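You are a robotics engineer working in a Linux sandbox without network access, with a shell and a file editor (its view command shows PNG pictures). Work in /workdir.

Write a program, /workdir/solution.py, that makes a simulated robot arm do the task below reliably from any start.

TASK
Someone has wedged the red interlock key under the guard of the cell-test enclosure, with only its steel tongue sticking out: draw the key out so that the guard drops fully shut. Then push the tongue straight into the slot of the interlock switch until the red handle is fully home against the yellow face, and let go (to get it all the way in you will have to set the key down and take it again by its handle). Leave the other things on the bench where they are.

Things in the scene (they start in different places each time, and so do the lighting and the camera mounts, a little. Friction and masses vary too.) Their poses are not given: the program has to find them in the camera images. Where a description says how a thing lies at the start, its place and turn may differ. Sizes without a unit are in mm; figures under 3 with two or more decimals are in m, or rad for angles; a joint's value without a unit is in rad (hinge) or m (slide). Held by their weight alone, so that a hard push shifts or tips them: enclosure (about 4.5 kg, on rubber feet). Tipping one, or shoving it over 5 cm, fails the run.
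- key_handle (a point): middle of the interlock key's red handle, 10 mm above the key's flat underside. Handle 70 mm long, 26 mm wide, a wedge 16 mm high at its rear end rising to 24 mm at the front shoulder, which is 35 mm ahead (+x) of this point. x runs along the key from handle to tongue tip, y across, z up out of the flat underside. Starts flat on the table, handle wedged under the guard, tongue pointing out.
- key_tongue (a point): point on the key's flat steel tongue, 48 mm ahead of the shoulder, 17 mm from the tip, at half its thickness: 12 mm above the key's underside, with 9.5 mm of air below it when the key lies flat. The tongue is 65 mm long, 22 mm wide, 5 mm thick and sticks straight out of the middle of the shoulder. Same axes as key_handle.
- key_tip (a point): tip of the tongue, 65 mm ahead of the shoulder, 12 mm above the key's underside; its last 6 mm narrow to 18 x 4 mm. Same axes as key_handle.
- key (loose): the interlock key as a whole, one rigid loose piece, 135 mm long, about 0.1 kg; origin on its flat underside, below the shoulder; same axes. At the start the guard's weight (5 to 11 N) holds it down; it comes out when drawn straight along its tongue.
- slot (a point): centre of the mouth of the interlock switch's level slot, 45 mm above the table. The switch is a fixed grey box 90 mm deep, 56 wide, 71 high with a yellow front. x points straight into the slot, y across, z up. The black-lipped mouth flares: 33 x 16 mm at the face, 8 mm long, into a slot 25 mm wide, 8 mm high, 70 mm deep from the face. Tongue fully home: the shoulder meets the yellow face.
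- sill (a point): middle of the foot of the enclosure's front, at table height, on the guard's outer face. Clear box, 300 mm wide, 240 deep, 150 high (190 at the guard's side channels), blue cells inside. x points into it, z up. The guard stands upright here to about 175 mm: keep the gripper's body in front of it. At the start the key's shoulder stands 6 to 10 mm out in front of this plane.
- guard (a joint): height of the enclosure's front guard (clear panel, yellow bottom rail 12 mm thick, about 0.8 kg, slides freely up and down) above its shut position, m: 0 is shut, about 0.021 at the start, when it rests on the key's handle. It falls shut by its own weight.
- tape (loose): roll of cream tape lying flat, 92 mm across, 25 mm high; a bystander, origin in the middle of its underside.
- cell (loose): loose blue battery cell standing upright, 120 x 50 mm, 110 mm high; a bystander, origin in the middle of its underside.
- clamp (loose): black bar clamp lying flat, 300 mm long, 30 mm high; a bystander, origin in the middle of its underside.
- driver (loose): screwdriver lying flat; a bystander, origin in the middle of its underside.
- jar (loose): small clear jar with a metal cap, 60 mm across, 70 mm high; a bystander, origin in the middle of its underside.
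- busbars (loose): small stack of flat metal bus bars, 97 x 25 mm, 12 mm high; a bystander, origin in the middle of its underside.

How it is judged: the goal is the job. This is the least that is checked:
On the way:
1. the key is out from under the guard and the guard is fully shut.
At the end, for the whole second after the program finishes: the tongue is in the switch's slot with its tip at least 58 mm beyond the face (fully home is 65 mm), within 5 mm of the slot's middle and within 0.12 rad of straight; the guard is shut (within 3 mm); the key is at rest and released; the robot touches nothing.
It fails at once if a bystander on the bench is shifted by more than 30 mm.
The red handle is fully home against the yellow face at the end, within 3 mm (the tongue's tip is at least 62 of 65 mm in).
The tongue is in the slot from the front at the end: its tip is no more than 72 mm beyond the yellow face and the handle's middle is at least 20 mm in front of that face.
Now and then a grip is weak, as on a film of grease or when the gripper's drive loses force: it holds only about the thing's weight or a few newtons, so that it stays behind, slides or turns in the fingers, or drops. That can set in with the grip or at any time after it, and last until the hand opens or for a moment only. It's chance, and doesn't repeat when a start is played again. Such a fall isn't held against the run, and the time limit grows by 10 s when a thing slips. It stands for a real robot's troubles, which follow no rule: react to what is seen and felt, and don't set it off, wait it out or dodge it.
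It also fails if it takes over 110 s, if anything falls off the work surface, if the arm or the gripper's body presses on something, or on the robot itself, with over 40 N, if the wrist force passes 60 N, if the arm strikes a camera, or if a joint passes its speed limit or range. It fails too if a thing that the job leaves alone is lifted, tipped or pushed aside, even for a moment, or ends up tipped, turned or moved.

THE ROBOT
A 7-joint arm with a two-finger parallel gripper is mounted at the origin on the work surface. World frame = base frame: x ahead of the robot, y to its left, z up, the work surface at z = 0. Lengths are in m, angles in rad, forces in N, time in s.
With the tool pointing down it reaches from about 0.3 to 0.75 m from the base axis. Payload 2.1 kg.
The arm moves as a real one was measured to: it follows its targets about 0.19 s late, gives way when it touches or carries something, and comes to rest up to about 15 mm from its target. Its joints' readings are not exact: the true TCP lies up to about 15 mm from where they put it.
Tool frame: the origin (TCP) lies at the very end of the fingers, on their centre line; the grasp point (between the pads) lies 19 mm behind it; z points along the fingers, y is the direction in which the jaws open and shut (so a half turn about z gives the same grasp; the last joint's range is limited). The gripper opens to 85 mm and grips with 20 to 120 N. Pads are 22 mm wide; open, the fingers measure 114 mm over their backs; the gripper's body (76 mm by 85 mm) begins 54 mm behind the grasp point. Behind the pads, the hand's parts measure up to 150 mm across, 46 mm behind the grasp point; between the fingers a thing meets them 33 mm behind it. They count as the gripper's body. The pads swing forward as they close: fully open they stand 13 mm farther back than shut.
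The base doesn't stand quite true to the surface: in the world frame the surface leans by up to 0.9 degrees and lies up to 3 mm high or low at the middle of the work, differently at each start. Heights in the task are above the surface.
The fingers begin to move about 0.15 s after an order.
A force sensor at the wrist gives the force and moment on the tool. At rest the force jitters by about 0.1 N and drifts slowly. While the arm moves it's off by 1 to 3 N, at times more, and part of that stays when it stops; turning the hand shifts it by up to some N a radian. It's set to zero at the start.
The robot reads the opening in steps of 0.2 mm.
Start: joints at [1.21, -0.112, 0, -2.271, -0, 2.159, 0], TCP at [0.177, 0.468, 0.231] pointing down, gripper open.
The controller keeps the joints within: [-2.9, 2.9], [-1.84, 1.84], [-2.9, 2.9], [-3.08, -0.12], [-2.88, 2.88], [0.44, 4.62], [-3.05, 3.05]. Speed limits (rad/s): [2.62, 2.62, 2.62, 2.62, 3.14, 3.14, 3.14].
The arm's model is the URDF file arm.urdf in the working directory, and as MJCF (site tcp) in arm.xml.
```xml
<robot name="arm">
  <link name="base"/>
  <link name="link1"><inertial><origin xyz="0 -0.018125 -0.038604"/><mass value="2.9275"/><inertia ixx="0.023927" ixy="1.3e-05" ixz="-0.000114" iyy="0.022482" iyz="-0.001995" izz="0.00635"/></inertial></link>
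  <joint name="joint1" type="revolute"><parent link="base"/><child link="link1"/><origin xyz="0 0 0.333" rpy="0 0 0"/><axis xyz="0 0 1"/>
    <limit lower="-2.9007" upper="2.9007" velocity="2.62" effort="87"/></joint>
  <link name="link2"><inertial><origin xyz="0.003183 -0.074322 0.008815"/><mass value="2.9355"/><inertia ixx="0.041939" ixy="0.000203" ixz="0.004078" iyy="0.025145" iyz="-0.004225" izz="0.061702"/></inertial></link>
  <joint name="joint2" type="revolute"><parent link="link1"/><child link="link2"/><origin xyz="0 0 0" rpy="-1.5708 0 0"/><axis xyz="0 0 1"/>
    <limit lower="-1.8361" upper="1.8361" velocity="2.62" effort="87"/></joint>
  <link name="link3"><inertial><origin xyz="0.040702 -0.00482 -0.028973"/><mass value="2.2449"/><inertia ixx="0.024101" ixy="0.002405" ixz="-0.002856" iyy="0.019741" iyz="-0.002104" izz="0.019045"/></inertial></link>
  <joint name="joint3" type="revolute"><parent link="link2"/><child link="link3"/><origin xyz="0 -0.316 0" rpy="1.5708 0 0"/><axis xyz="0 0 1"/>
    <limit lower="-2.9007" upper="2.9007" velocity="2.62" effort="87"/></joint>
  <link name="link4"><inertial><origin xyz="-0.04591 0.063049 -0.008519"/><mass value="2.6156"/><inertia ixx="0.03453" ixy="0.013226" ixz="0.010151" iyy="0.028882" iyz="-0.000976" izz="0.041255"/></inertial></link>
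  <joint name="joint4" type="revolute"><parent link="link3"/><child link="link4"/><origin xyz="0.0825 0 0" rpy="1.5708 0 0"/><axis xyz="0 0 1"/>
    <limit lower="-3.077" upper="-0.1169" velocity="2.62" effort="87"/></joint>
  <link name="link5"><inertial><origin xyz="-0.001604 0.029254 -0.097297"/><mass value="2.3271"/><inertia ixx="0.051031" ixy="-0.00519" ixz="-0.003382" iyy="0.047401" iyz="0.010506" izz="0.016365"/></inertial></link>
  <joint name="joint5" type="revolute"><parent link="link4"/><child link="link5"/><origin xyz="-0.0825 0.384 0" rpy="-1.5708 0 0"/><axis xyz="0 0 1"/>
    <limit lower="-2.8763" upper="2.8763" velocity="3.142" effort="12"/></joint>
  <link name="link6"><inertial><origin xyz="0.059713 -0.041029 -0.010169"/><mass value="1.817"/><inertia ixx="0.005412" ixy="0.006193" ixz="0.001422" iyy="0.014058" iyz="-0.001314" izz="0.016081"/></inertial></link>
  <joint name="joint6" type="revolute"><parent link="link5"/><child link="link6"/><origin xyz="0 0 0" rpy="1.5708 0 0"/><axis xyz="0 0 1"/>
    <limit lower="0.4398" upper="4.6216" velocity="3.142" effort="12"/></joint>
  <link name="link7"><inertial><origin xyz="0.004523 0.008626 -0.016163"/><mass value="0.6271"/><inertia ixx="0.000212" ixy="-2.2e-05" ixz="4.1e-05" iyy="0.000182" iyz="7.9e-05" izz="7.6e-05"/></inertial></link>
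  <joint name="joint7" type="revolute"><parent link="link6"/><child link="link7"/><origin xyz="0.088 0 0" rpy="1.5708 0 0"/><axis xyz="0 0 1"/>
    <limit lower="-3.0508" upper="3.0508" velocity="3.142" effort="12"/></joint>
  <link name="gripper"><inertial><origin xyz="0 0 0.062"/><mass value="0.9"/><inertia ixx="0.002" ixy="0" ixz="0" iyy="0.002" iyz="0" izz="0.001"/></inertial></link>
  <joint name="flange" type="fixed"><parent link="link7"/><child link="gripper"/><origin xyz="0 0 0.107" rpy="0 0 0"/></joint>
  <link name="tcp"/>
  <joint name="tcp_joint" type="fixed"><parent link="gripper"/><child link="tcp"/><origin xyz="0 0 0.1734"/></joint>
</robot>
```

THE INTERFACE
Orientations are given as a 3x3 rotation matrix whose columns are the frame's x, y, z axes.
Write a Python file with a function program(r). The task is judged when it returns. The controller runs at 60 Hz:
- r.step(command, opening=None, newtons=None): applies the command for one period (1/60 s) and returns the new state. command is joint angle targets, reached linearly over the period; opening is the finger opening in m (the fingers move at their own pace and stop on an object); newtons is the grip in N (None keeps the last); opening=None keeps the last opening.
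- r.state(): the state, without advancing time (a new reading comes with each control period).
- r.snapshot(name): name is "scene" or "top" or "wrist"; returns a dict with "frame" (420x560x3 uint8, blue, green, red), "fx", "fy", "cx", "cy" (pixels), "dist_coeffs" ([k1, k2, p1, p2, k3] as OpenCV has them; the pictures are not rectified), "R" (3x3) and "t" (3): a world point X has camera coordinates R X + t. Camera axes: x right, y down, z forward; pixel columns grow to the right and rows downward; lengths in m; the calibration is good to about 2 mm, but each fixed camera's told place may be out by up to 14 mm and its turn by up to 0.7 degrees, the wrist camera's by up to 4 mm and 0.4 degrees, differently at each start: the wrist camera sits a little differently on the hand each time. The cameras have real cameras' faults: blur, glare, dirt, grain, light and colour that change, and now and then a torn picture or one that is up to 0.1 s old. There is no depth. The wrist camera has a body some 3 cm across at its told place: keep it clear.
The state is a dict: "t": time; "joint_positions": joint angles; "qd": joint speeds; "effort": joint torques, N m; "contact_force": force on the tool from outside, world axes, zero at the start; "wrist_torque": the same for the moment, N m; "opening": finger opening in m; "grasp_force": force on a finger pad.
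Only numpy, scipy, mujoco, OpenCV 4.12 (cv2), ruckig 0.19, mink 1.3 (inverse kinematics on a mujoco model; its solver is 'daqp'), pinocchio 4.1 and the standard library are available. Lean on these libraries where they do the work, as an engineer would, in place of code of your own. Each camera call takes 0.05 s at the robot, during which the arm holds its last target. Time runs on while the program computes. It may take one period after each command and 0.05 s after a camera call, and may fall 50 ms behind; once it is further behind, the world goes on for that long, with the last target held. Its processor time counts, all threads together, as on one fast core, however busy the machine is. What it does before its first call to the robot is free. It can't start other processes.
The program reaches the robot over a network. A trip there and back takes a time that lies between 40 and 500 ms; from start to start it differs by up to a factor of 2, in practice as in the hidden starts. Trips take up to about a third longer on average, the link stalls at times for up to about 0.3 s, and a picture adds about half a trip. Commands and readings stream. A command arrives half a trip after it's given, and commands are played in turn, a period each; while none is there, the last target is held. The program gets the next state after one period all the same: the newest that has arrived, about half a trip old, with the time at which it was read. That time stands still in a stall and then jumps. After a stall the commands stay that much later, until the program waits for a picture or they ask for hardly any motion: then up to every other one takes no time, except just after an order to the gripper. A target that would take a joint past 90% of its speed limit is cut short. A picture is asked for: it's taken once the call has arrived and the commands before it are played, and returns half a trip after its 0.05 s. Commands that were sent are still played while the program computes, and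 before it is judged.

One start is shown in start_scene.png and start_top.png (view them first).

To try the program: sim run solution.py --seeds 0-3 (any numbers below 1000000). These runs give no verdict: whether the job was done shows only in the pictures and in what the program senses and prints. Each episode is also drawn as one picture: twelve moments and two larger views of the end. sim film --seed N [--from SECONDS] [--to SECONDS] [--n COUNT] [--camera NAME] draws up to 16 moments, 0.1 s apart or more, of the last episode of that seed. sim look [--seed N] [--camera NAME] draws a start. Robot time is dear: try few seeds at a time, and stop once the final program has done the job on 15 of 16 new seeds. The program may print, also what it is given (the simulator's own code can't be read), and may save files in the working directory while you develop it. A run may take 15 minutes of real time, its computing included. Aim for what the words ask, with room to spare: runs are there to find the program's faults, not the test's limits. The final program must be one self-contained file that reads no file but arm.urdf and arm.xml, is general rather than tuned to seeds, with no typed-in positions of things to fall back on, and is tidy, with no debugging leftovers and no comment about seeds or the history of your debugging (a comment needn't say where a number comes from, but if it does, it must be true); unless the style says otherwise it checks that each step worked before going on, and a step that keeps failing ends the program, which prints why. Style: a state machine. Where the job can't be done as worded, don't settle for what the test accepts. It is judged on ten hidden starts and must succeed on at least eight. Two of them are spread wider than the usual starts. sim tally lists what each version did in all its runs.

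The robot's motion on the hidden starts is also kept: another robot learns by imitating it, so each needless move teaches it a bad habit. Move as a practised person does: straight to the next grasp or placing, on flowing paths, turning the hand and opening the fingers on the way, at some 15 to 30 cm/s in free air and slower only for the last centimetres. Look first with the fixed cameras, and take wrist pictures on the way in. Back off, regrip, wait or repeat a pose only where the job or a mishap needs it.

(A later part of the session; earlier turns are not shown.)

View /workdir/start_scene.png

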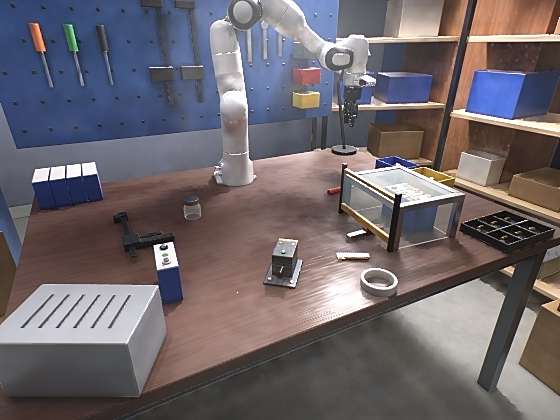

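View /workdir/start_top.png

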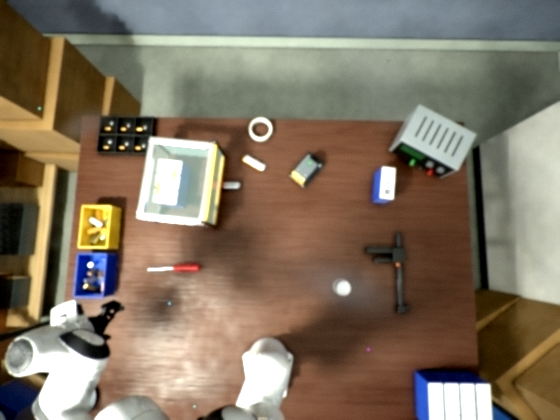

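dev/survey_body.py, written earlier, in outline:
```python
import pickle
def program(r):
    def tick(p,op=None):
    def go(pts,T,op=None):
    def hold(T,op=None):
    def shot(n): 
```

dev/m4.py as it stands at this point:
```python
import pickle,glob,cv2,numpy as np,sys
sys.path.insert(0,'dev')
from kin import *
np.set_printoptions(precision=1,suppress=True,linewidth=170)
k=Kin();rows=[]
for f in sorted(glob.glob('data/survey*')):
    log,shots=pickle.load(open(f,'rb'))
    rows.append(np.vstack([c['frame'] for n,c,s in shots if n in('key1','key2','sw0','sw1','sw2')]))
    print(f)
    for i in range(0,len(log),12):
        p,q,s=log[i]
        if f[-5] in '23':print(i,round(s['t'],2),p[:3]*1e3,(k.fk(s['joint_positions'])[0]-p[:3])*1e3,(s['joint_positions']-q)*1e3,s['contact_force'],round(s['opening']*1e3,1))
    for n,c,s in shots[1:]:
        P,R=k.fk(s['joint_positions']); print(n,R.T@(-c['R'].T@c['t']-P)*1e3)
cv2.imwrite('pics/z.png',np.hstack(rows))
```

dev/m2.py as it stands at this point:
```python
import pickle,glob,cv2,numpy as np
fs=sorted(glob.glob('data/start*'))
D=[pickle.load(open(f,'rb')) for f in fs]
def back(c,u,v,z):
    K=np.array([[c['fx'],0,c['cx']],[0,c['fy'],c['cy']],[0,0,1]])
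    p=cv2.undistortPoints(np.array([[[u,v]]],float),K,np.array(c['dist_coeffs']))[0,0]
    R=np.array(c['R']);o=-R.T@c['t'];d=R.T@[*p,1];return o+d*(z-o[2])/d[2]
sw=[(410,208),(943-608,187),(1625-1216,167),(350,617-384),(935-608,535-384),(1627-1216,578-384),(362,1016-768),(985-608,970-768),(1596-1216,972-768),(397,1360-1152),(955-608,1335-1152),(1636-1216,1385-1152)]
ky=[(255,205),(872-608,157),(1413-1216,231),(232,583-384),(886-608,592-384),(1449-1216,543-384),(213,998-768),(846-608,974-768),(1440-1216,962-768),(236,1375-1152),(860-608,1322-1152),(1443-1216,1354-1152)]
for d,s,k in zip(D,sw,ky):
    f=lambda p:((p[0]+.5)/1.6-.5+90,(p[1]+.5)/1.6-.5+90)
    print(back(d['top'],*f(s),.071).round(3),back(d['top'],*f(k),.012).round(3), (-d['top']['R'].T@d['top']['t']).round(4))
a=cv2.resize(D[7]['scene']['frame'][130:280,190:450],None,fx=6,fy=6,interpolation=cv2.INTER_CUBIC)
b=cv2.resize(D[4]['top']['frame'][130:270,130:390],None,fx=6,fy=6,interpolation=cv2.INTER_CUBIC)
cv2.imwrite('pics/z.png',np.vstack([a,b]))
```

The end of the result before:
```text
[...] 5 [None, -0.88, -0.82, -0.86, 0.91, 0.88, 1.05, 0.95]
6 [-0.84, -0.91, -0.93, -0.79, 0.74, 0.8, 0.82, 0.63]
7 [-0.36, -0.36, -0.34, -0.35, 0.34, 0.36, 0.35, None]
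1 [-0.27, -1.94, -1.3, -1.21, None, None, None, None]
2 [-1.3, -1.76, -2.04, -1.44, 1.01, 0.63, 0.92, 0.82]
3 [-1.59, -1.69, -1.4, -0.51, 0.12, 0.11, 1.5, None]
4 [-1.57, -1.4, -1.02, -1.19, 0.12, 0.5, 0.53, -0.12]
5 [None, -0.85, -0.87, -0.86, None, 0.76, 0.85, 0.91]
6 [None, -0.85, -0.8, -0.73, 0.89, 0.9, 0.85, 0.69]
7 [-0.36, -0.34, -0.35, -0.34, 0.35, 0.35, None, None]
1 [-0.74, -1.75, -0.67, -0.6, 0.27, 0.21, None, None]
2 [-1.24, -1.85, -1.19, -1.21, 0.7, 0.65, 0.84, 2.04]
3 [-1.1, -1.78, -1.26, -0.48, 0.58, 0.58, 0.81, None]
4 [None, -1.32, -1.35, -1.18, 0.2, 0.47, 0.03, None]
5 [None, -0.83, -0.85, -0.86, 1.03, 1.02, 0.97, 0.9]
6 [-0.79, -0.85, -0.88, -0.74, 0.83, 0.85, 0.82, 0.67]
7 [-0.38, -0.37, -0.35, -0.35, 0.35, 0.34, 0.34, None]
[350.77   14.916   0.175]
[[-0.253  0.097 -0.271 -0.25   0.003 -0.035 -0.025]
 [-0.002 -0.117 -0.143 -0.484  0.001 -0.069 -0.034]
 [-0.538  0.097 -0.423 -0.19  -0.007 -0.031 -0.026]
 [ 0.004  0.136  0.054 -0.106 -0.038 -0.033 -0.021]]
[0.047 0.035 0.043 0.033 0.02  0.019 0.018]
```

```bash
cd /workdir; cat > dev/vis.py <<'E'
import cv2
import numpy as np
from scipy import ndimage
from scipy.optimize import least_squares
from scipy.spatial.transform import Rotation

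cv2.setNumThreads(1)

# A pose is (x, y, z, yaw, pitch); lengths in m, angles in rad.
X, Y, Z, YAW, PITCH = range(5)


def rotation(pose):
    return Rotation.from_euler("ZY", pose[YAW:PITCH + 1]).as_matrix()


def moved(pose, ahead=0.0, left=0.0, up=0.0):
    """The pose shifted along its own heading, across it and upward."""
    c, s = np.cos(pose[YAW]), np.sin(pose[YAW])
    out = np.array(pose, float)
    out[:3] += (ahead * c - left * s, ahead * s + left * c, up)
    return out


def offset(frame, point):
    """(ahead, left, up) of a point as seen from a pose."""
    c, s = np.cos(frame[YAW]), np.sin(frame[YAW])
    dx, dy, dz = point[:3] - frame[:3]
    return np.array([c * dx + s * dy, c * dy - s * dx, dz])


def wrap(angle):
    return (angle + np.pi) % (2 * np.pi) - np.pi


# ---------------------------------------------------------------- shapes

GREY, RED, YELLOW, DARK = range(4)


class Block:
    """A box of one colour (mm) whose top may slope along x."""

    # Corner number = 4 * (x end) + 2 * (y end) + (z end).
    FACES = [(0, 1, 3, 2), (4, 6, 7, 5), (0, 4, 5, 1), (2, 3, 7, 6), (0, 2, 6, 4), (1, 5, 7, 3)]

    def __init__(self, colour, xs, ys, zs, rear_top=None, joined=False):
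        corners = np.array([(x, y, z) for x in xs for y in ys for z in zs], float)
        if rear_top is not None:
            corners[[1, 3], 2] = rear_top
        self.corners = corners / 1000
        self.colour = colour
        self.joined = joined  # the +x face lies against another block
        a, b, c, _ = self.corners[np.array(self.FACES).T]
        normals = np.cross(b - a, c - a)
        self.normals = normals / np.linalg.norm(normals, axis=1, keepdims=True)
        self.levels = (self.normals * a).sum(1)

    def outline(self, eye):
        """The edges of the silhouette seen from eye, running anticlockwise."""
        facing = self.normals @ eye > self.levels
        facing[1] &= not self.joined
        edges = {(f[i - 1], f[i]) for f, seen in zip(self.FACES, facing) if seen for i in range(4)}
        return [self.corners[list(e)] for e in sorted(edges) if e[::-1] not in edges]

    def hides(self, points, eye, beyond):
        """Which sight lines meet the block before their points (or anywhere, if beyond)."""
        rate = (points - eye) @ self.normals.T + 1e-12
        reach = (self.levels - 1e-4 - self.normals @ eye) / rate
        enter = np.where(rate < 0, reach, -np.inf).max(1)
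        leave = np.where(rate > 0, reach, np.inf).min(1)
        return (enter < leave) & (beyond | (enter < 1))


class Shape:
    """Blocks whose outlines are looked for; `clear` blocks hide nothing."""

    def __init__(self, blocks, clear=()):
        self.blocks, self.clear = list(blocks), list(clear)

    def samples(self, pose, eye, spacing, screens=()):
        """Visible outline points, their directions (shape's frame) and colours.

        screens are (shape, pose) pairs that may stand in the way.
        """
        turn = rotation(pose)
        own_eye = (eye - pose[:3]) @ turn
        points, tangents, colours, owners = [], [], [], []
        for i, block in enumerate(self.blocks + self.clear):
            for a, b in block.outline(own_eye):
                length = np.linalg.norm(b - a)
                count = int(length / spacing + 0.5)
                points.append(a + np.outer((np.arange(count) + 0.5) / max(count, 1), b - a))
                tangents += [(b - a) / length] * count
                colours += [block.colour] * count
                owners += [i] * count
        points, tangents = np.vstack(points), np.array(tangents)
        colours, owners = np.array(colours), np.array(owners)
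        seen = np.ones(len(points), bool)
        for i, block in enumerate(self.blocks):
            seen &= (owners == i) | ~block.hides(points, own_eye, colours == block.colour)
        for shape, place in screens:
            local = (np.vstack([points @ turn.T + pose[:3], eye]) - place[:3]) @ rotation(place)
            for block in shape.blocks:
                seen &= ~block.hides(local[:-1], local[-1], False)
        return points[seen], tangents[seen], colours[seen]


TONGUE = [Block(GREY, (0, 59), (-11, 11), (9.5, 14.5)), Block(GREY, (58, 65), (-9, 9), (10, 14))]
KEY = Shape(TONGUE + [Block(RED, (-70, 0), (-13, 13), (0, 24), rear_top=16)])
SWITCH_FACE = Block(YELLOW, (0, 8), (-28, 28), (5, 71), joined=True)
SWITCH = Shape([SWITCH_FACE, Block(GREY, (8, 90), (-28, 28), (5, 71))],
               clear=[Block(GREY, (-2, 125), (-38, 38), (0, 5))])
GUARD = Shape([Block(YELLOW, (0, 12), (-140, 140), (0, 22)), Block(YELLOW, (0, 12), (-140, 140), (146, 154))])
def enclosure(g=21):
    return Shape([Block(YELLOW, (0, 12), (-140, 140), (g, g+22)), Block(YELLOW, (0, 12), (-140, 140), (g+146, g+154)),
      Block(DARK, (-4, 16), (-156, -140), (0, 190)),Block(DARK, (-4, 16), (140, 156), (0, 190))],
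      clear=[Block(GREY, (16, 240), (-150, 150), (0, 150))])
ENCLOSURE=enclosure()


# ---------------------------------------------------------------- vision

class View:
    """A rectified picture with one map per model colour."""

    def __init__(self, shot):
        self.K = np.array([[shot["fx"], 0, shot["cx"]], [0, shot["fy"], shot["cy"]], [0, 0, 1]])
        self.R, self.t = np.array(shot["R"]), np.array(shot["t"])
        self.eye = -self.R.T @ self.t
        self.matrix = self.K @ self.R
        frame = cv2.medianBlur(np.ascontiguousarray(shot["frame"]), 3)
        self.size = frame.shape[1::-1]
        grid = cv2.initUndistortRectifyMap(self.K, np.array(shot["dist_coeffs"]), None, self.K, self.size, cv2.CV_32FC1)
        self.image = cv2.remap(frame.astype(np.float32), *grid, cv2.INTER_LINEAR, borderMode=cv2.BORDER_REPLICATE)
        b, g, r = cv2.split(cv2.GaussianBlur(self.image, (0, 0), 0.8))
        total = b + g + r
        total += 4 + 0.1 * np.median(total[::4, ::4])
        red, yellow, light = (r - g) / total, (np.minimum(r, g) - b) / total, np.log(total)
        # Scaled so that a step of 1 is a clear edge.
        self.maps = np.stack([-red / 0.04, red / 0.08, yellow / 0.05, -light / 0.3])
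        self.open = np.ones(frame.shape[:2], np.uint8)
        self.open[[0, 1, -2, -1]] = self.open[:, [0, 1, -2, -1]] = 0

    def project(self, points):
        p = (points - self.eye) @ self.matrix.T
        return p[..., :2] / np.maximum(p[..., 2:], 1e-3)

    def place(self, pose, points, tangents):
        """Pixels and outward normals of outline samples."""
        turn = rotation(pose)
        world = points @ turn.T + pose[:3]
        pixels = self.project(world)
        along = self.project(world + 1e-4 * tangents @ turn.T) - pixels
        along /= np.linalg.norm(along, axis=1, keepdims=True) + 1e-12
        return pixels, along[:, ::-1] * (-1, 1)

    def index(self, u, v):
        width, height = self.size
        return np.clip(v + 0.5, 0, height - 1).astype(np.int32) * width + np.clip(u + 0.5, 0, width - 1).astype(np.int32)

    def scores(self, shape, pose, shifts, spacing, gap, screens=()):
        """How well the outline matches (-1 to 1) with the pose moved by each shift.

        Each sample compares its colour map `gap` pixels inside and outside the outline.
        """
        points, tangents, colours = shape.samples(pose, self.eye, spacing, screens)
        _, normals = self.place(pose, points, tangents)
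        base = ((points @ rotation(pose).T + pose[:3] - self.eye) @ self.matrix.T).astype(np.float32)
        step = (shifts @ self.matrix.T).astype(np.float32)
        depth = np.maximum(step[:, 2:] + base[:, 2], 1e-3)
        u, v = (step[:, :1] + base[:, 0]) / depth, (step[:, 1:2] + base[:, 1]) / depth
        du, dv = (gap * normals.T).astype(np.float32)
        inner, outer = self.index(u - du, v - dv), self.index(u + du, v + dv)
        layer = (colours * self.open.size).astype(np.int32)
        contrast = np.clip(self.maps.take(inner + layer) - self.maps.take(outer + layer), -1, 1)
        usable = self.open.take(inner) & self.open.take(outer)
        # Each colour has an equal say; what is out of sight counts for little.
        total = 0
        for colour in np.unique(colours):
            own = colours == colour
            count = usable[:, own].sum(1)
            total += (contrast[:, own] * usable[:, own]).sum(1) / np.maximum(count, 0.4 * own.sum())
        return total / len(np.unique(colours))

    def sweep(self, shape, centre, reach, step, turns, spacing, gap, screens=()):
        """Scores on a grid of (turn, ahead, left) about centre, and the grid's poses."""
        ahead, left = np.meshgrid(*[step * np.arange(-round(r / step), round(r / step) + 1) for r in reach], indexing="ij")
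        shifts = np.stack([ahead.ravel(), left.ravel(), np.zeros(ahead.size)], 1) @ rotation(centre * (1, 1, 1, 1, 0)).T
        poses = np.tile(centre, (len(turns), len(shifts), 1))
        poses[..., :3] += shifts
        poses[..., YAW] += np.array(turns)[:, None]
        scores = [self.scores(shape, centre + (0, 0, 0, turn, 0), shifts, spacing, gap, screens) for turn in turns]
        return np.reshape(scores, (-1, *ahead.shape)), poses.reshape(-1, *ahead.shape, 5)

    def best(self, *args, **kwargs):
        scores, poses = self.sweep(*args, **kwargs)
        top = np.unravel_index(scores.argmax(), scores.shape)
        return poses[top], scores[top]

    def edges(self, pixels, normals, colours, reach):
        """Where the picture's edge lies along each normal (pixels), and how clear it is."""
        steps = np.arange(-reach - 3, reach + 3.1, 0.5)
        line = (pixels[:, None] + steps[:, None] * normals[:, None]).astype(np.float32)
        maps = np.stack([cv2.remap(m, line, None, cv2.INTER_LINEAR) for m in self.maps])
        profile = maps[colours, np.arange(len(pixels))]
        drop = (profile[:, 3:-9] - profile[:, 9:-3]) * np.exp(-0.5 * (steps[6:-6] / reach) ** 2)
        peak = drop.argmax(1)
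        rows = np.arange(len(pixels))[:, None]
        # Colour ratios lean toward the darker side, so the raw colours give the exact place.
        window = peak[:, None] + np.arange(1, 12)
        raw = cv2.remap(self.image, line, None, cv2.INTER_LINEAR)[rows, window]
        slope = np.maximum((np.diff(raw, axis=1) * (raw[:, -1:] - raw[:, :1])).sum(2), 0) ** 2 + 1e-9
        where = (slope * (steps[window[:, 1:]] - 0.25)).sum(1) / slope.sum(1)
        usable = self.open.take(self.index(*(pixels + where[:, None] * normals).T))
        return where, np.clip(drop.max(1) - 0.15, 0, 1) * usable

    def fit(self, shape, pose, spread, prior=None, screens=(), spacing=0.002):
        """Fit the outline to the picture's edges; returns the pose and the share that matches.

        spread is how far each coordinate is expected to lie from prior (0 holds it).
        """
        pose, spread = np.array(pose, float), np.array(spread)
        prior = pose.copy() if prior is None else prior
        free = spread > 0
        pose[~free] = prior[~free]
        for reach in (6, 4, 2.5):
            points, tangents, colours = shape.samples(pose, self.eye, spacing, screens)
            pixels, normals = self.place(pose, points, tangents)
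            where, weight = self.edges(pixels, normals, colours, reach)
            found = pixels + where[:, None] * normals

            def misses(values):
                pose[free] = values
                return ((self.project(points @ rotation(pose).T + pose[:3]) - found) * normals).sum(1)

            def residuals(values):
                miss = misses(values)
                softened = np.sign(miss) * np.sqrt(np.log1p((miss / 0.7) ** 2))
                return np.r_[0.5 * softened * weight, (values - prior[free]) / spread[free]]

            miss = misses(least_squares(residuals, pose[free], x_scale=spread[free], max_nfev=12).x)
        in_sight = self.open.take(self.index(*pixels.T)).sum()
        return pose, ((np.abs(miss) < 1.5) & (weight > 0.2)).sum() / max(in_sight, 0.3 * len(pixels))
E
cat > dev/draw.py <<'E'
import cv2,numpy as np
def draw(v,items,s=3,crop=None,gain=False):
    im=v.image
    if gain: im=255*(im/255)**(np.log(.45)/np.log(np.clip(np.median(im)/255,.01,.9)))
    im=cv2.resize(np.clip(im*(.6+.4*v.open[...,None]),0,255).astype(np.uint8),None,fx=s,fy=s,interpolation=cv2.INTER_CUBIC)
    for it in items:
        shape,pose=it[:2]
        P,T,C=shape.samples(pose,v.eye,it[3] if len(it)>3 else .003,it[2] if len(it)>2 else ())
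        px,n=v.place(pose,P,T)
        for p,c in zip(px,C):
            cv2.circle(im,tuple(int(a) for a in np.clip(((p+.5)*s-.5)*8,-1e5,1e5)),8,[(0,255,0),(255,255,0),(255,0,0),(255,0,255)][c],-1,cv2.LINE_AA,3)
    if crop is not None:
        c,w,h=crop; im=cv2.getRectSubPix(im,(int(w*s),int(h*s)),(float(c[0]*s),float(c[1]*s)))
    return im
def grid(ims,n):
    ims=list(ims)
    while len(ims)%n: ims.append(np.zeros_like(ims[0]))
    return np.vstack([np.hstack(ims[i:i+n]) for i in range(0,len(ims),n)])
E
cat > dev/t1.py <<'E'
import sys,pickle,glob,time;sys.path.insert(0,'dev')
from vis import *;from draw import *
from survey_body import LAB
np.set_printoptions(precision=1,suppress=True,linewidth=170)
ims=[]
for f in sorted(glob.glob('data/survey*')):
    log,shots=pickle.load(open(f,'rb')); sw,ky=list(LAB.values())[int(f[-5])]
    sw=np.array([*sw[:2],0,np.radians(sw[2]),0]);ky=moved(np.array([*ky[:2],0,np.radians(ky[2]),0]),-.065)
    for n,c,s in shots[1:]:
        if n=='sw1':continue
        t=time.time();v=View(c)
        if n[0]=='k':
            scr=[(ENCLOSURE,moved(ky,-.008)+(0,0,0,np.pi,0))]
            p,sc=v.best(KEY,ky,(.03,.03),.003,np.arange(-.15,.16,.075),.004,3,scr)
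            scr=[(ENCLOSURE,moved(p,-.008)+(0,0,0,np.pi,0))]
            p2,q=v.fit(KEY,p,(.02,.02,.01,.2,0),screens=scr);it=[(KEY,p2,scr)];cc=v.project(moved(p2,.01)[:3])
        else:
            S=Shape([SWITCH_FACE])
            p,sc=v.best(S,sw,(.03,.03),.003,np.arange(-.15,.16,.075),.004,3)
            p2,q=v.fit(S,p,(.02,.02,.01,.2,0));it=[(SWITCH,p2)];cc=v.project(moved(p2,.01,0,.07)[:3])
        print(f[-5],n,p[:4]*1e3,round(sc,2),p2[:4]*1e3,round(q,2),round(time.time()-t,3))
        if n in('key1','key2','sw0','sw2'):ims.append(draw(v,it,2,(cc,240,190)))
cv2.imwrite('pics/z.png',grid(ims,4))
E
python dev/t1.py
```

View /workdir/pics/z.png

```text
2 key0 [  488.    288.3     0.  -1670.3] 0.6 [  487.4   273.7    17.5 -1676.2] 0.62 0.112
2 key1 [  488.    288.3     0.  -1670.3] 0.61 [  487.5   274.     17.  -1677.9] 0.62 0.109
2 key2 [  487.    282.4     0.  -1670.3] 0.58 [  486.    267.6    13.6 -1676.6] 0.73 0.125
2 sw0 [ 622.3 -307.9    0.  -319.3] 0.52 [ 624.5 -305.3   10.9 -327.9] 0.95 0.091
2 sw2 [ 625.2 -308.6    0.  -319.3] 0.9 [ 625.  -305.3    7.4 -331.7] 0.88 0.095
2 sw3 [ 623.7 -302.1    0.  -319.3] 0.53 [ 625.4 -305.4   17.2 -331. ] 0.88 0.07
3 key0 [  535.4   226.9     0.  -1588.2] 0.78 [  536.    222.9     3.6 -1589.6] 0.87 0.114
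3 key1 [  535.4   226.9     0.  -1588.2] 0.77 [  536.1   222.8     3.5 -1588.9] 0.86 0.128
3 key2 [  535.6   238.9     0.  -1588.2] 0.75 [  536.2   232.7     5.4 -1591.8] 0.66 0.107
3 sw0 [ 451.2 -133.3    0.  -785.4] 0.87 [ 450.7 -133.3    5.1 -794.6] 1.0 0.074
3 sw2 [ 453.4 -131.2    0.  -785.4] 0.89 [ 450.5 -132.5   11.6 -761.1] 0.71 0.101
3 sw3 [ 449.1 -131.2    0.  -785.4] 0.96 [ 452.1 -132.     8.2 -790.4] 0.91 0.07
5 key0 [  664.4   195.7     0.  -1733.1] 0.8 [  663.6   190.8     7.3 -1740. ] 0.68 0.128
5 key1 [  663.9   189.7     0.  -1733.1] 0.79 [  662.7   186.      4.8 -1739.2] 0.86 0.107
5 key2 [  663.9   189.7     0.  -1733.1] 0.66 [  662.9   187.7     4.6 -1737.2] 0.73 0.098
5 sw0 [ 553.  -317.4    0.  -762.8] 0.81 [ 553.9 -318.7   -0.7 -793.4] 0.91 0.093
5 sw2 [ 547.  -270.3    0.  -837.8] 0.08 [ 547.4 -270.8   -0.  -836.3] 0.0 0.064
5 sw3 [ 555.3 -315.4    0.  -762.8] 0.89 [ 554.6 -316.7    3.2 -794.2] 1.0 0.085
8 key0 [  555.    207.1     0.  -1443.4] 0.82 [  556.4   204.8     2.6 -1458.8] 0.88 0.109
8 key1 [  555.    207.1     0.  -1443.4] 0.82 [  556.4   205.4     1.7 -1457.9] 0.94 0.122
8 key2 [  554.8   210.      0.  -1443.4] 0.71 [  556.9   203.1     4.1 -1456.2] 0.72 0.109
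8 sw0 [  536.3  -234.1     0.  -1087.3] 0.7 [  540.1  -236.4    20.5 -1072. ] 0.91 0.072
8 sw2 [  548.   -230.2     0.  -1087.3] 0.8 [  546.8  -231.2    -0.1 -1069. ] 0.67 0.105
8 sw3 [  543.9  -229.3     0.  -1087.3] 0.88 [  540.5  -236.     16.8 -1071.3] 0.88 0.072
```

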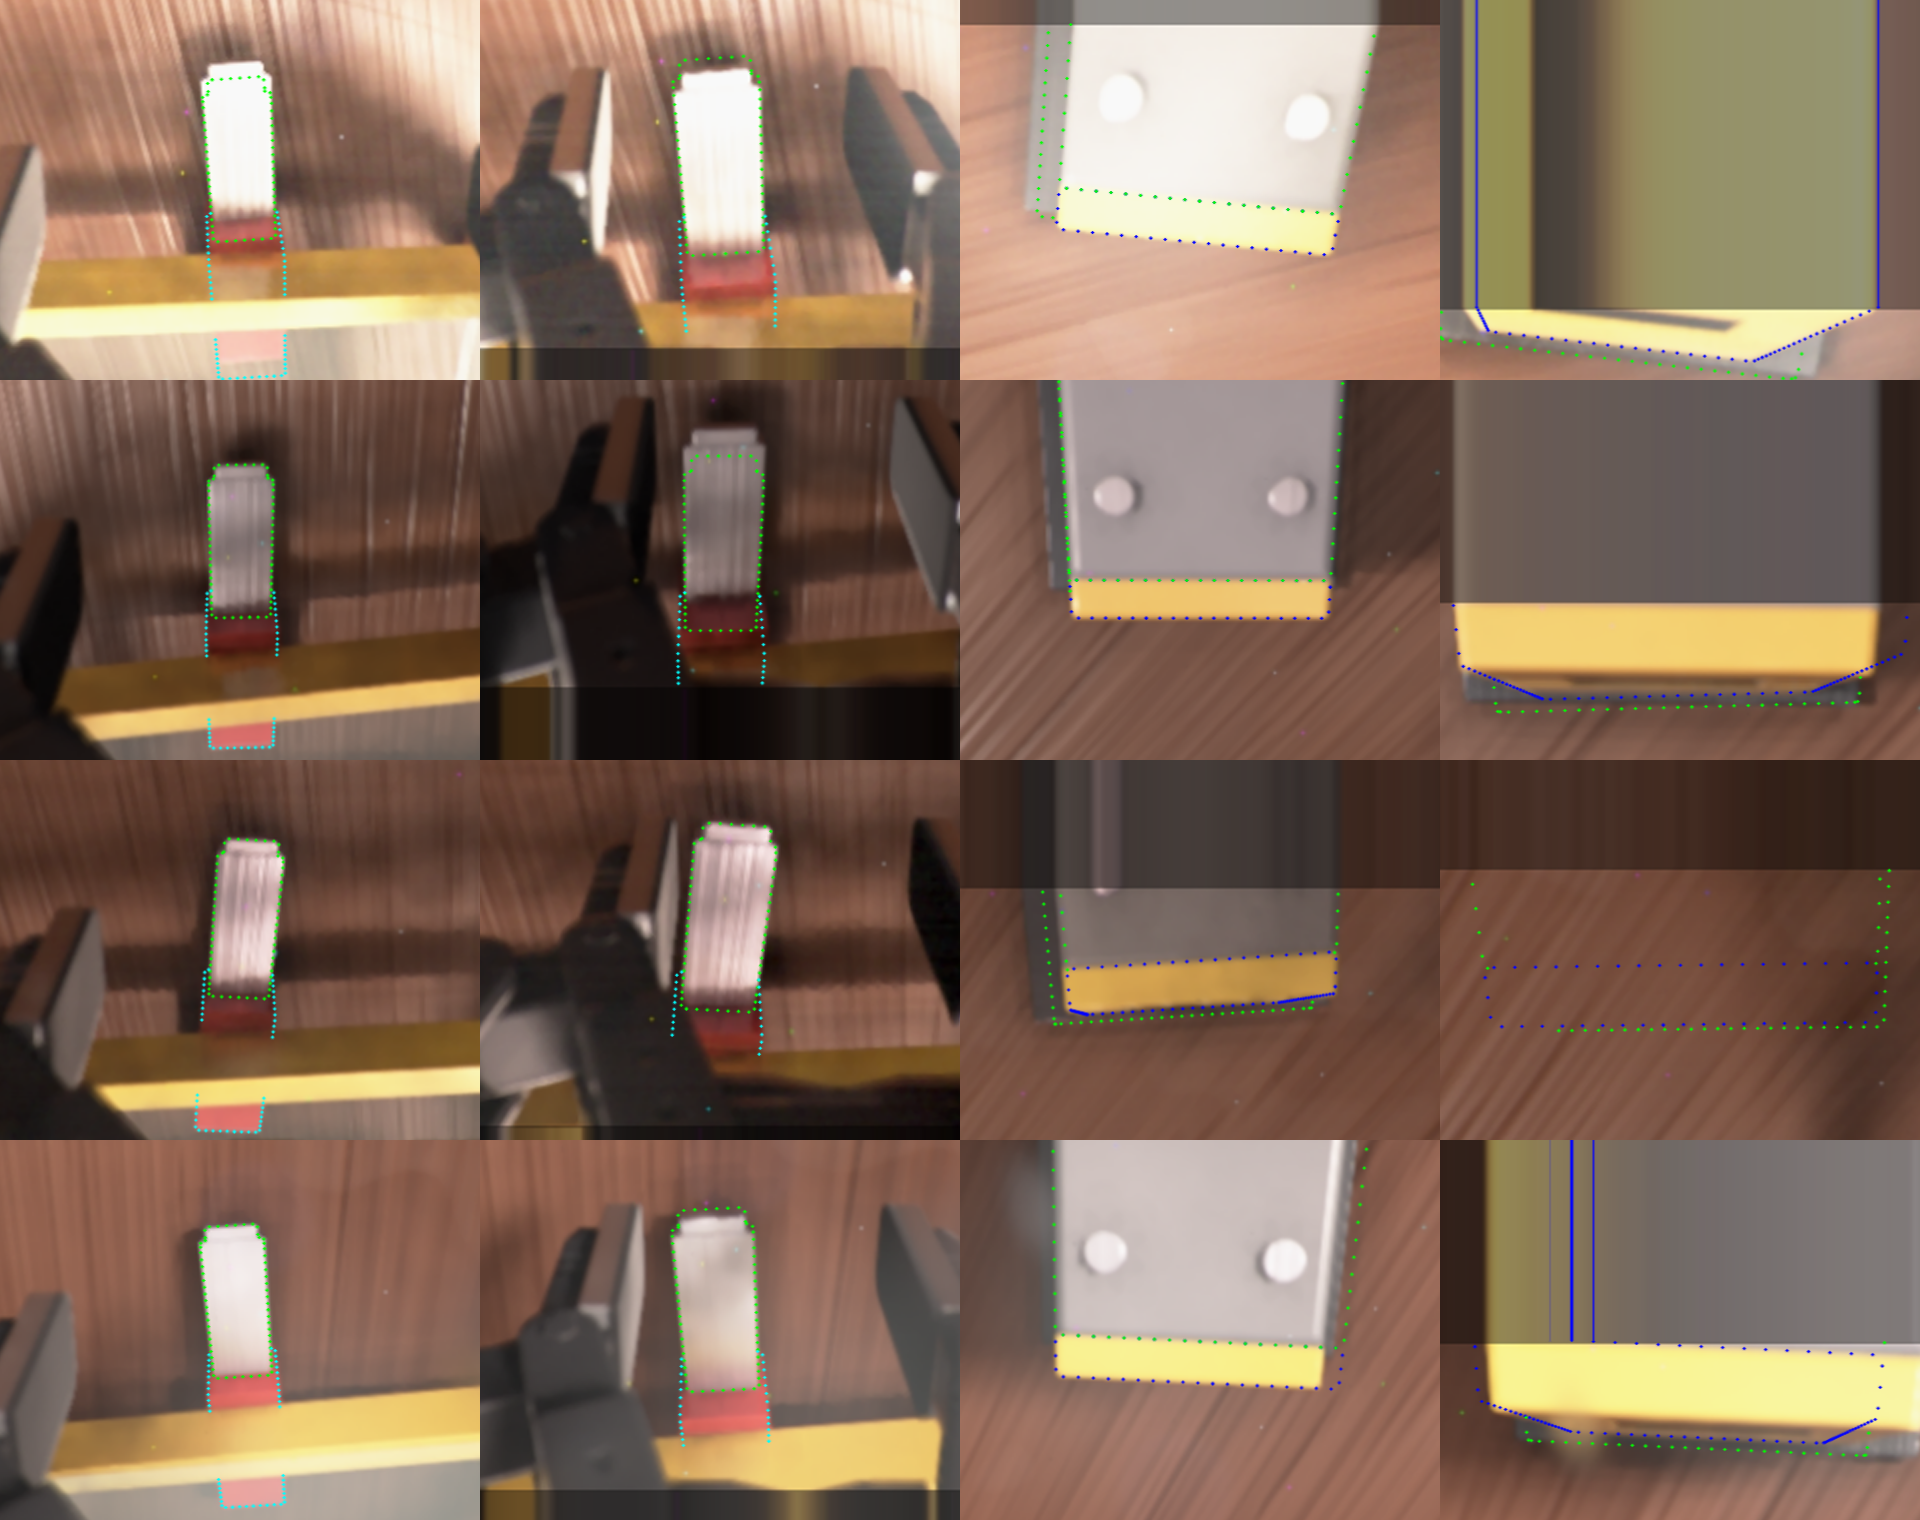

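```bash
cd /workdir; python - <<'E'
import re
s=open('dev/vis.py').read()
s=s.replace("GREY, RED, YELLOW, DARK = range(4)","GREY, STEEL, RED, YELLOW, DARK = range(5)")
s=s.replace("""count = int(length / spacing + 0.5)""","""# Short edges get more than their share: they alone fix the place along the long ones.
                sight = a - own_eye
                apparent = np.linalg.norm(np.cross(b - a, sight)) / np.linalg.norm(sight)
                count = int(density * np.sqrt(1000 * apparent) + 0.5) if apparent > 0.003 else 0""")
s=s.replace("spacing=0.002","density=3").replace("spacing","density")
s=s.replace("""        seen = np.ones(len(points), bool)
""","""        seen = np.ones(len(points), bool) if self.skip is None else ~self.skip(points)
""")
s=s.replace("""    def __init__(self, blocks, clear=()):
        self.blocks, self.clear = list(blocks), list(clear)""","""    def __init__(self, blocks, clear=(), skip=None):
        self.blocks, self.clear, self.skip = list(blocks), list(clear), skip""")
s=s.replace("""TONGUE = [Block(GREY, (0, 59), (-11, 11), (9.5, 14.5)), Block(GREY, (58, 65), (-9, 9), (10, 14))]
KEY = Shape(TONGUE + [Block(RED, (-70, 0), (-13, 13), (0, 24), rear_top=16)])""",
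"""# The root of the tongue mirrors the handle, so it shows no edge.
KEY = Shape([Block(STEEL, (0, 59), (-11, 11), (9.5, 14.5)), Block(STEEL, (58, 65), (-9, 9), (10, 14)),
             Block(RED, (-70, 0), (-13, 13), (0, 24), rear_top=16)],
            skip=lambda p: (np.abs(p[:, 0]) < 1e-6) & (np.abs(p[:, 1]) < 0.0111) & (np.abs(p[:, 2] - 0.012) < 0.003))
STRIP = Shape([Block(YELLOW, (0, 8), (-28, 28), (70.8, 71))])""")
s=s.replace("np.stack([-red / 0.04, red / 0.08, yellow / 0.05, -light / 0.3])","np.stack([-red / 0.04, light / 0.8 - red / 0.06, red / 0.08, yellow / 0.06 + light / 0.8, -light / 0.3])")
s=s.replace("""        self.K = np.array([[shot["fx"], 0, shot["cx"]], [0, shot["fy"], shot["cy"]], [0, 0, 1]])
""","""        border = 20
        lens = np.array([[shot["fx"], 0, shot["cx"]], [0, shot["fy"], shot["cy"]], [0, 0, 1]])
        self.K = lens + [[0, 0, border], [0, 0, border], [0, 0, 0]]
""")
s=s.replace("self.size = frame.shape[1::-1]","self.size = (frame.shape[1] + 2 * border, frame.shape[0] + 2 * border)")
s=s.replace("cv2.initUndistortRectifyMap(self.K,","cv2.initUndistortRectifyMap(lens,")
s=s.replace("self.open = np.ones(frame.shape[:2], np.uint8)","self.open = cv2.remap(np.ones(frame.shape[:2], np.uint8), *grid, cv2.INTER_NEAREST)")
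s=s.replace('''    def edges(self''','''    def find(self, shape, guess, reach, turn, rise, screens=()):
        """Search about a guess in a close view: first across the picture, then in depth."""
        steps = int(turn / 0.08 + 0.5)
        pose, _ = self.best(shape, guess, reach, 0.003, 0.08 * np.arange(-steps, steps + 1), 1.0, 4, screens)
        ray = pose[:3] + rotation(pose) @ shape.middle - self.eye
        across = np.mgrid[-4:5, -4:5, :1].reshape(3, -1).T * 0.001
        lifts = np.linspace(-rise, rise, 2 * int(rise / 0.004) + 1)
        shifts = (across + (lifts[:, None] * ray / ray[2])[:, None]).reshape(-1, 3)
        turns = [(0, 0, 0, t, 0) for t in (-0.06, -0.03, 0, 0.03, 0.06)]
        scores = np.array([self.scores(shape, pose + t, shifts, 1.5, 1.5, screens) for t in turns])
        i, j = np.unravel_index(scores.argmax(), scores.shape)
        return pose + turns[i] + (*shifts[j], 0, 0), scores[i, j]

    def edges(self''')
s=s.replace("""list(clear), skip
""","""list(clear), skip
        self.middle = np.mean([block.corners for block in self.blocks], axis=(0, 1))
""")
s=s.replace("for reach in (6, 4, 2.5)","for reach in (4, 2.5, 2.5)")
s=s.replace('''            found = pixels + where[:, None] * normals

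            def misses(values):
                pose[free] = values
                return ((self.project(points @ rotation(pose).T + pose[:3]) - found) * normals).sum(1)
''','''            found = pixels + where[:, None] * normals
            # Bright things bloom: the last unknown moves every edge toward its darker side.
            inner, outer = (self.maps[DARK].take(self.index(*(found + k * normals).T)) for k in (-3, 3))
            bloom = np.tanh(0.5 * (outer - inner))

            def misses(values):
                pose[free] = values[:-1]
                return ((self.project(points @ rotation(pose).T + pose[:3]) - found) * normals).sum(1) + values[-1] * bloom
''')
s=s.replace("(values - prior[free]) / spread[free]]","(values - expected) / scale]")
s=s.replace("least_squares(residuals, pose[free], x_scale=spread[free], max_nfev=12).x)","least_squares(residuals, np.r_[pose[free], 0.3], x_scale=scale, max_nfev=10).x)")
s=s.replace("        pose[~free] = prior[~free]\n","        pose[~free] = prior[~free]\n        expected, scale = np.r_[prior[free], 0.3], np.r_[spread[free], 0.3]\n")
open('dev/vis.py','w').write(s)
s=open('dev/draw.py').read()
s=s.replace("else .003","else 3").replace("[(0,255,0),","[(0,255,0),(0,255,0),")
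open('dev/draw.py','w').write(s)
s=open('dev/t1.py').read()
s=s.replace("v.best(KEY,ky,(.03,.03),.003,np.arange(-.15,.16,.075),.004,3,scr)","v.find(KEY,ky,(.03,.03),.16,.016,scr)").replace("v.best(S,sw,(.03,.03),.003,np.arange(-.15,.16,.075),.004,3)","v.find(S,sw,(.03,.03),.16,.016)").replace("Shape([SWITCH_FACE])","STRIP").replace("(SWITCH,p2)","(STRIP,p2)")
open('dev/t1.py','w').write(s)
E
python dev/t1.py
```

View /workdir/pics/z.png

```text
2 key0 [  487.1   268.2    16.  -1665.3] 0.65 [  486.8   270.     14.3 -1674.7] 0.81 0.168
2 key1 [  486.5   267.7    16.  -1685.3] 0.67 [  486.9   269.9    14.4 -1677.1] 0.77 0.158
2 key2 [  486.8   270.3    16.  -1695.3] 0.82 [  486.3   271.7    13.7 -1675.3] 0.93 0.172
2 sw0 [ 624.4 -305.7   12.  -324.3] 0.66 [ 624.5 -305.3   10.4 -328.6] 0.87 0.106
2 sw2 [ 629.4 -291.1  -12.  -344.3] 0.51 [ 629.3 -291.1  -12.  -330.7] 0.67 0.088
2 sw3 [ 625.2 -305.    16.  -324.3] 0.67 [ 625.3 -305.3   16.7 -330.7] 0.83 0.1
3 key0 [  536.4   219.      8.  -1588.2] 0.72 [  536.    223.9     2.8 -1589.1] 0.92 0.156
3 key1 [  536.4   222.4     4.  -1588.2] 0.73 [  536.1   223.9     2.6 -1588.7] 0.92 0.154
3 key2 [  535.8   217.     16.  -1588.2] 0.49 [  535.8   223.6     5.2 -1585.4] 0.93 0.157
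3 sw0 [ 450.9 -133.8    8.  -815.4] 1.0 [ 450.7 -133.3    3.8 -795.1] 1.0 0.113
3 sw2 [ 450.8 -130.8    4.  -765.4] 0.79 [ 451.4 -130.5    3.9 -797.4] 1.0 0.104
3 sw3 [ 450.8 -131.8    4.  -785.4] 0.99 [ 450.6 -132.     3.5 -790.1] 1.0 0.095
5 key0 [  662.4   183.1     8.  -1738.1] 0.85 [  662.7   186.8     4.  -1739.2] 0.95 0.144
5 key1 [  663.1   188.3     4.  -1738.1] 0.77 [  662.8   186.7     4.1 -1740.2] 0.95 0.139
5 key2 [  663.4   185.8     8.  -1768.1] 0.73 [  662.9   187.7     4.8 -1737.8] 0.83 0.157
5 sw0 [ 554.2 -318.     4.  -787.8] 1.0 [ 554.1 -318.     1.9 -795.8] 1.0 0.096
5 sw2 [ 494.1 -306.4   -8.  -837.8] 0.12 [ 494.  -305.9   -8.  -852. ] 0.07 0.101
5 sw3 [ 554.4 -317.1    4.  -787.8] 0.98 [ 554.5 -316.7    2.4 -794.3] 1.0 0.09
8 key0 [  556.2   203.7     4.  -1468.4] 0.72 [  556.3   206.1     1.6 -1457.9] 0.96 0.151
8 key1 [  556.2   202.6     4.  -1438.4] 0.74 [  556.4   206.7     0.7 -1457.8] 0.94 0.144
8 key2 [  556.6   202.7     8.  -1438.4] 0.8 [  556.6   205.8     4.7 -1455.5] 0.91 0.167
8 sw0 [  541.6  -234.6    12.  -1062.3] 0.99 [  540.9  -234.5     9.5 -1072.1] 1.0 0.113
8 sw2 [  541.3  -231.9    12.  -1062.3] 0.85 [  540.2  -232.1    15.3 -1067.7] 0.83 0.089
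8 sw3 [  541.8  -233.5    12.  -1062.3] 0.91 [  541.2  -233.4     8.9 -1069.5] 1.0 0.12
```

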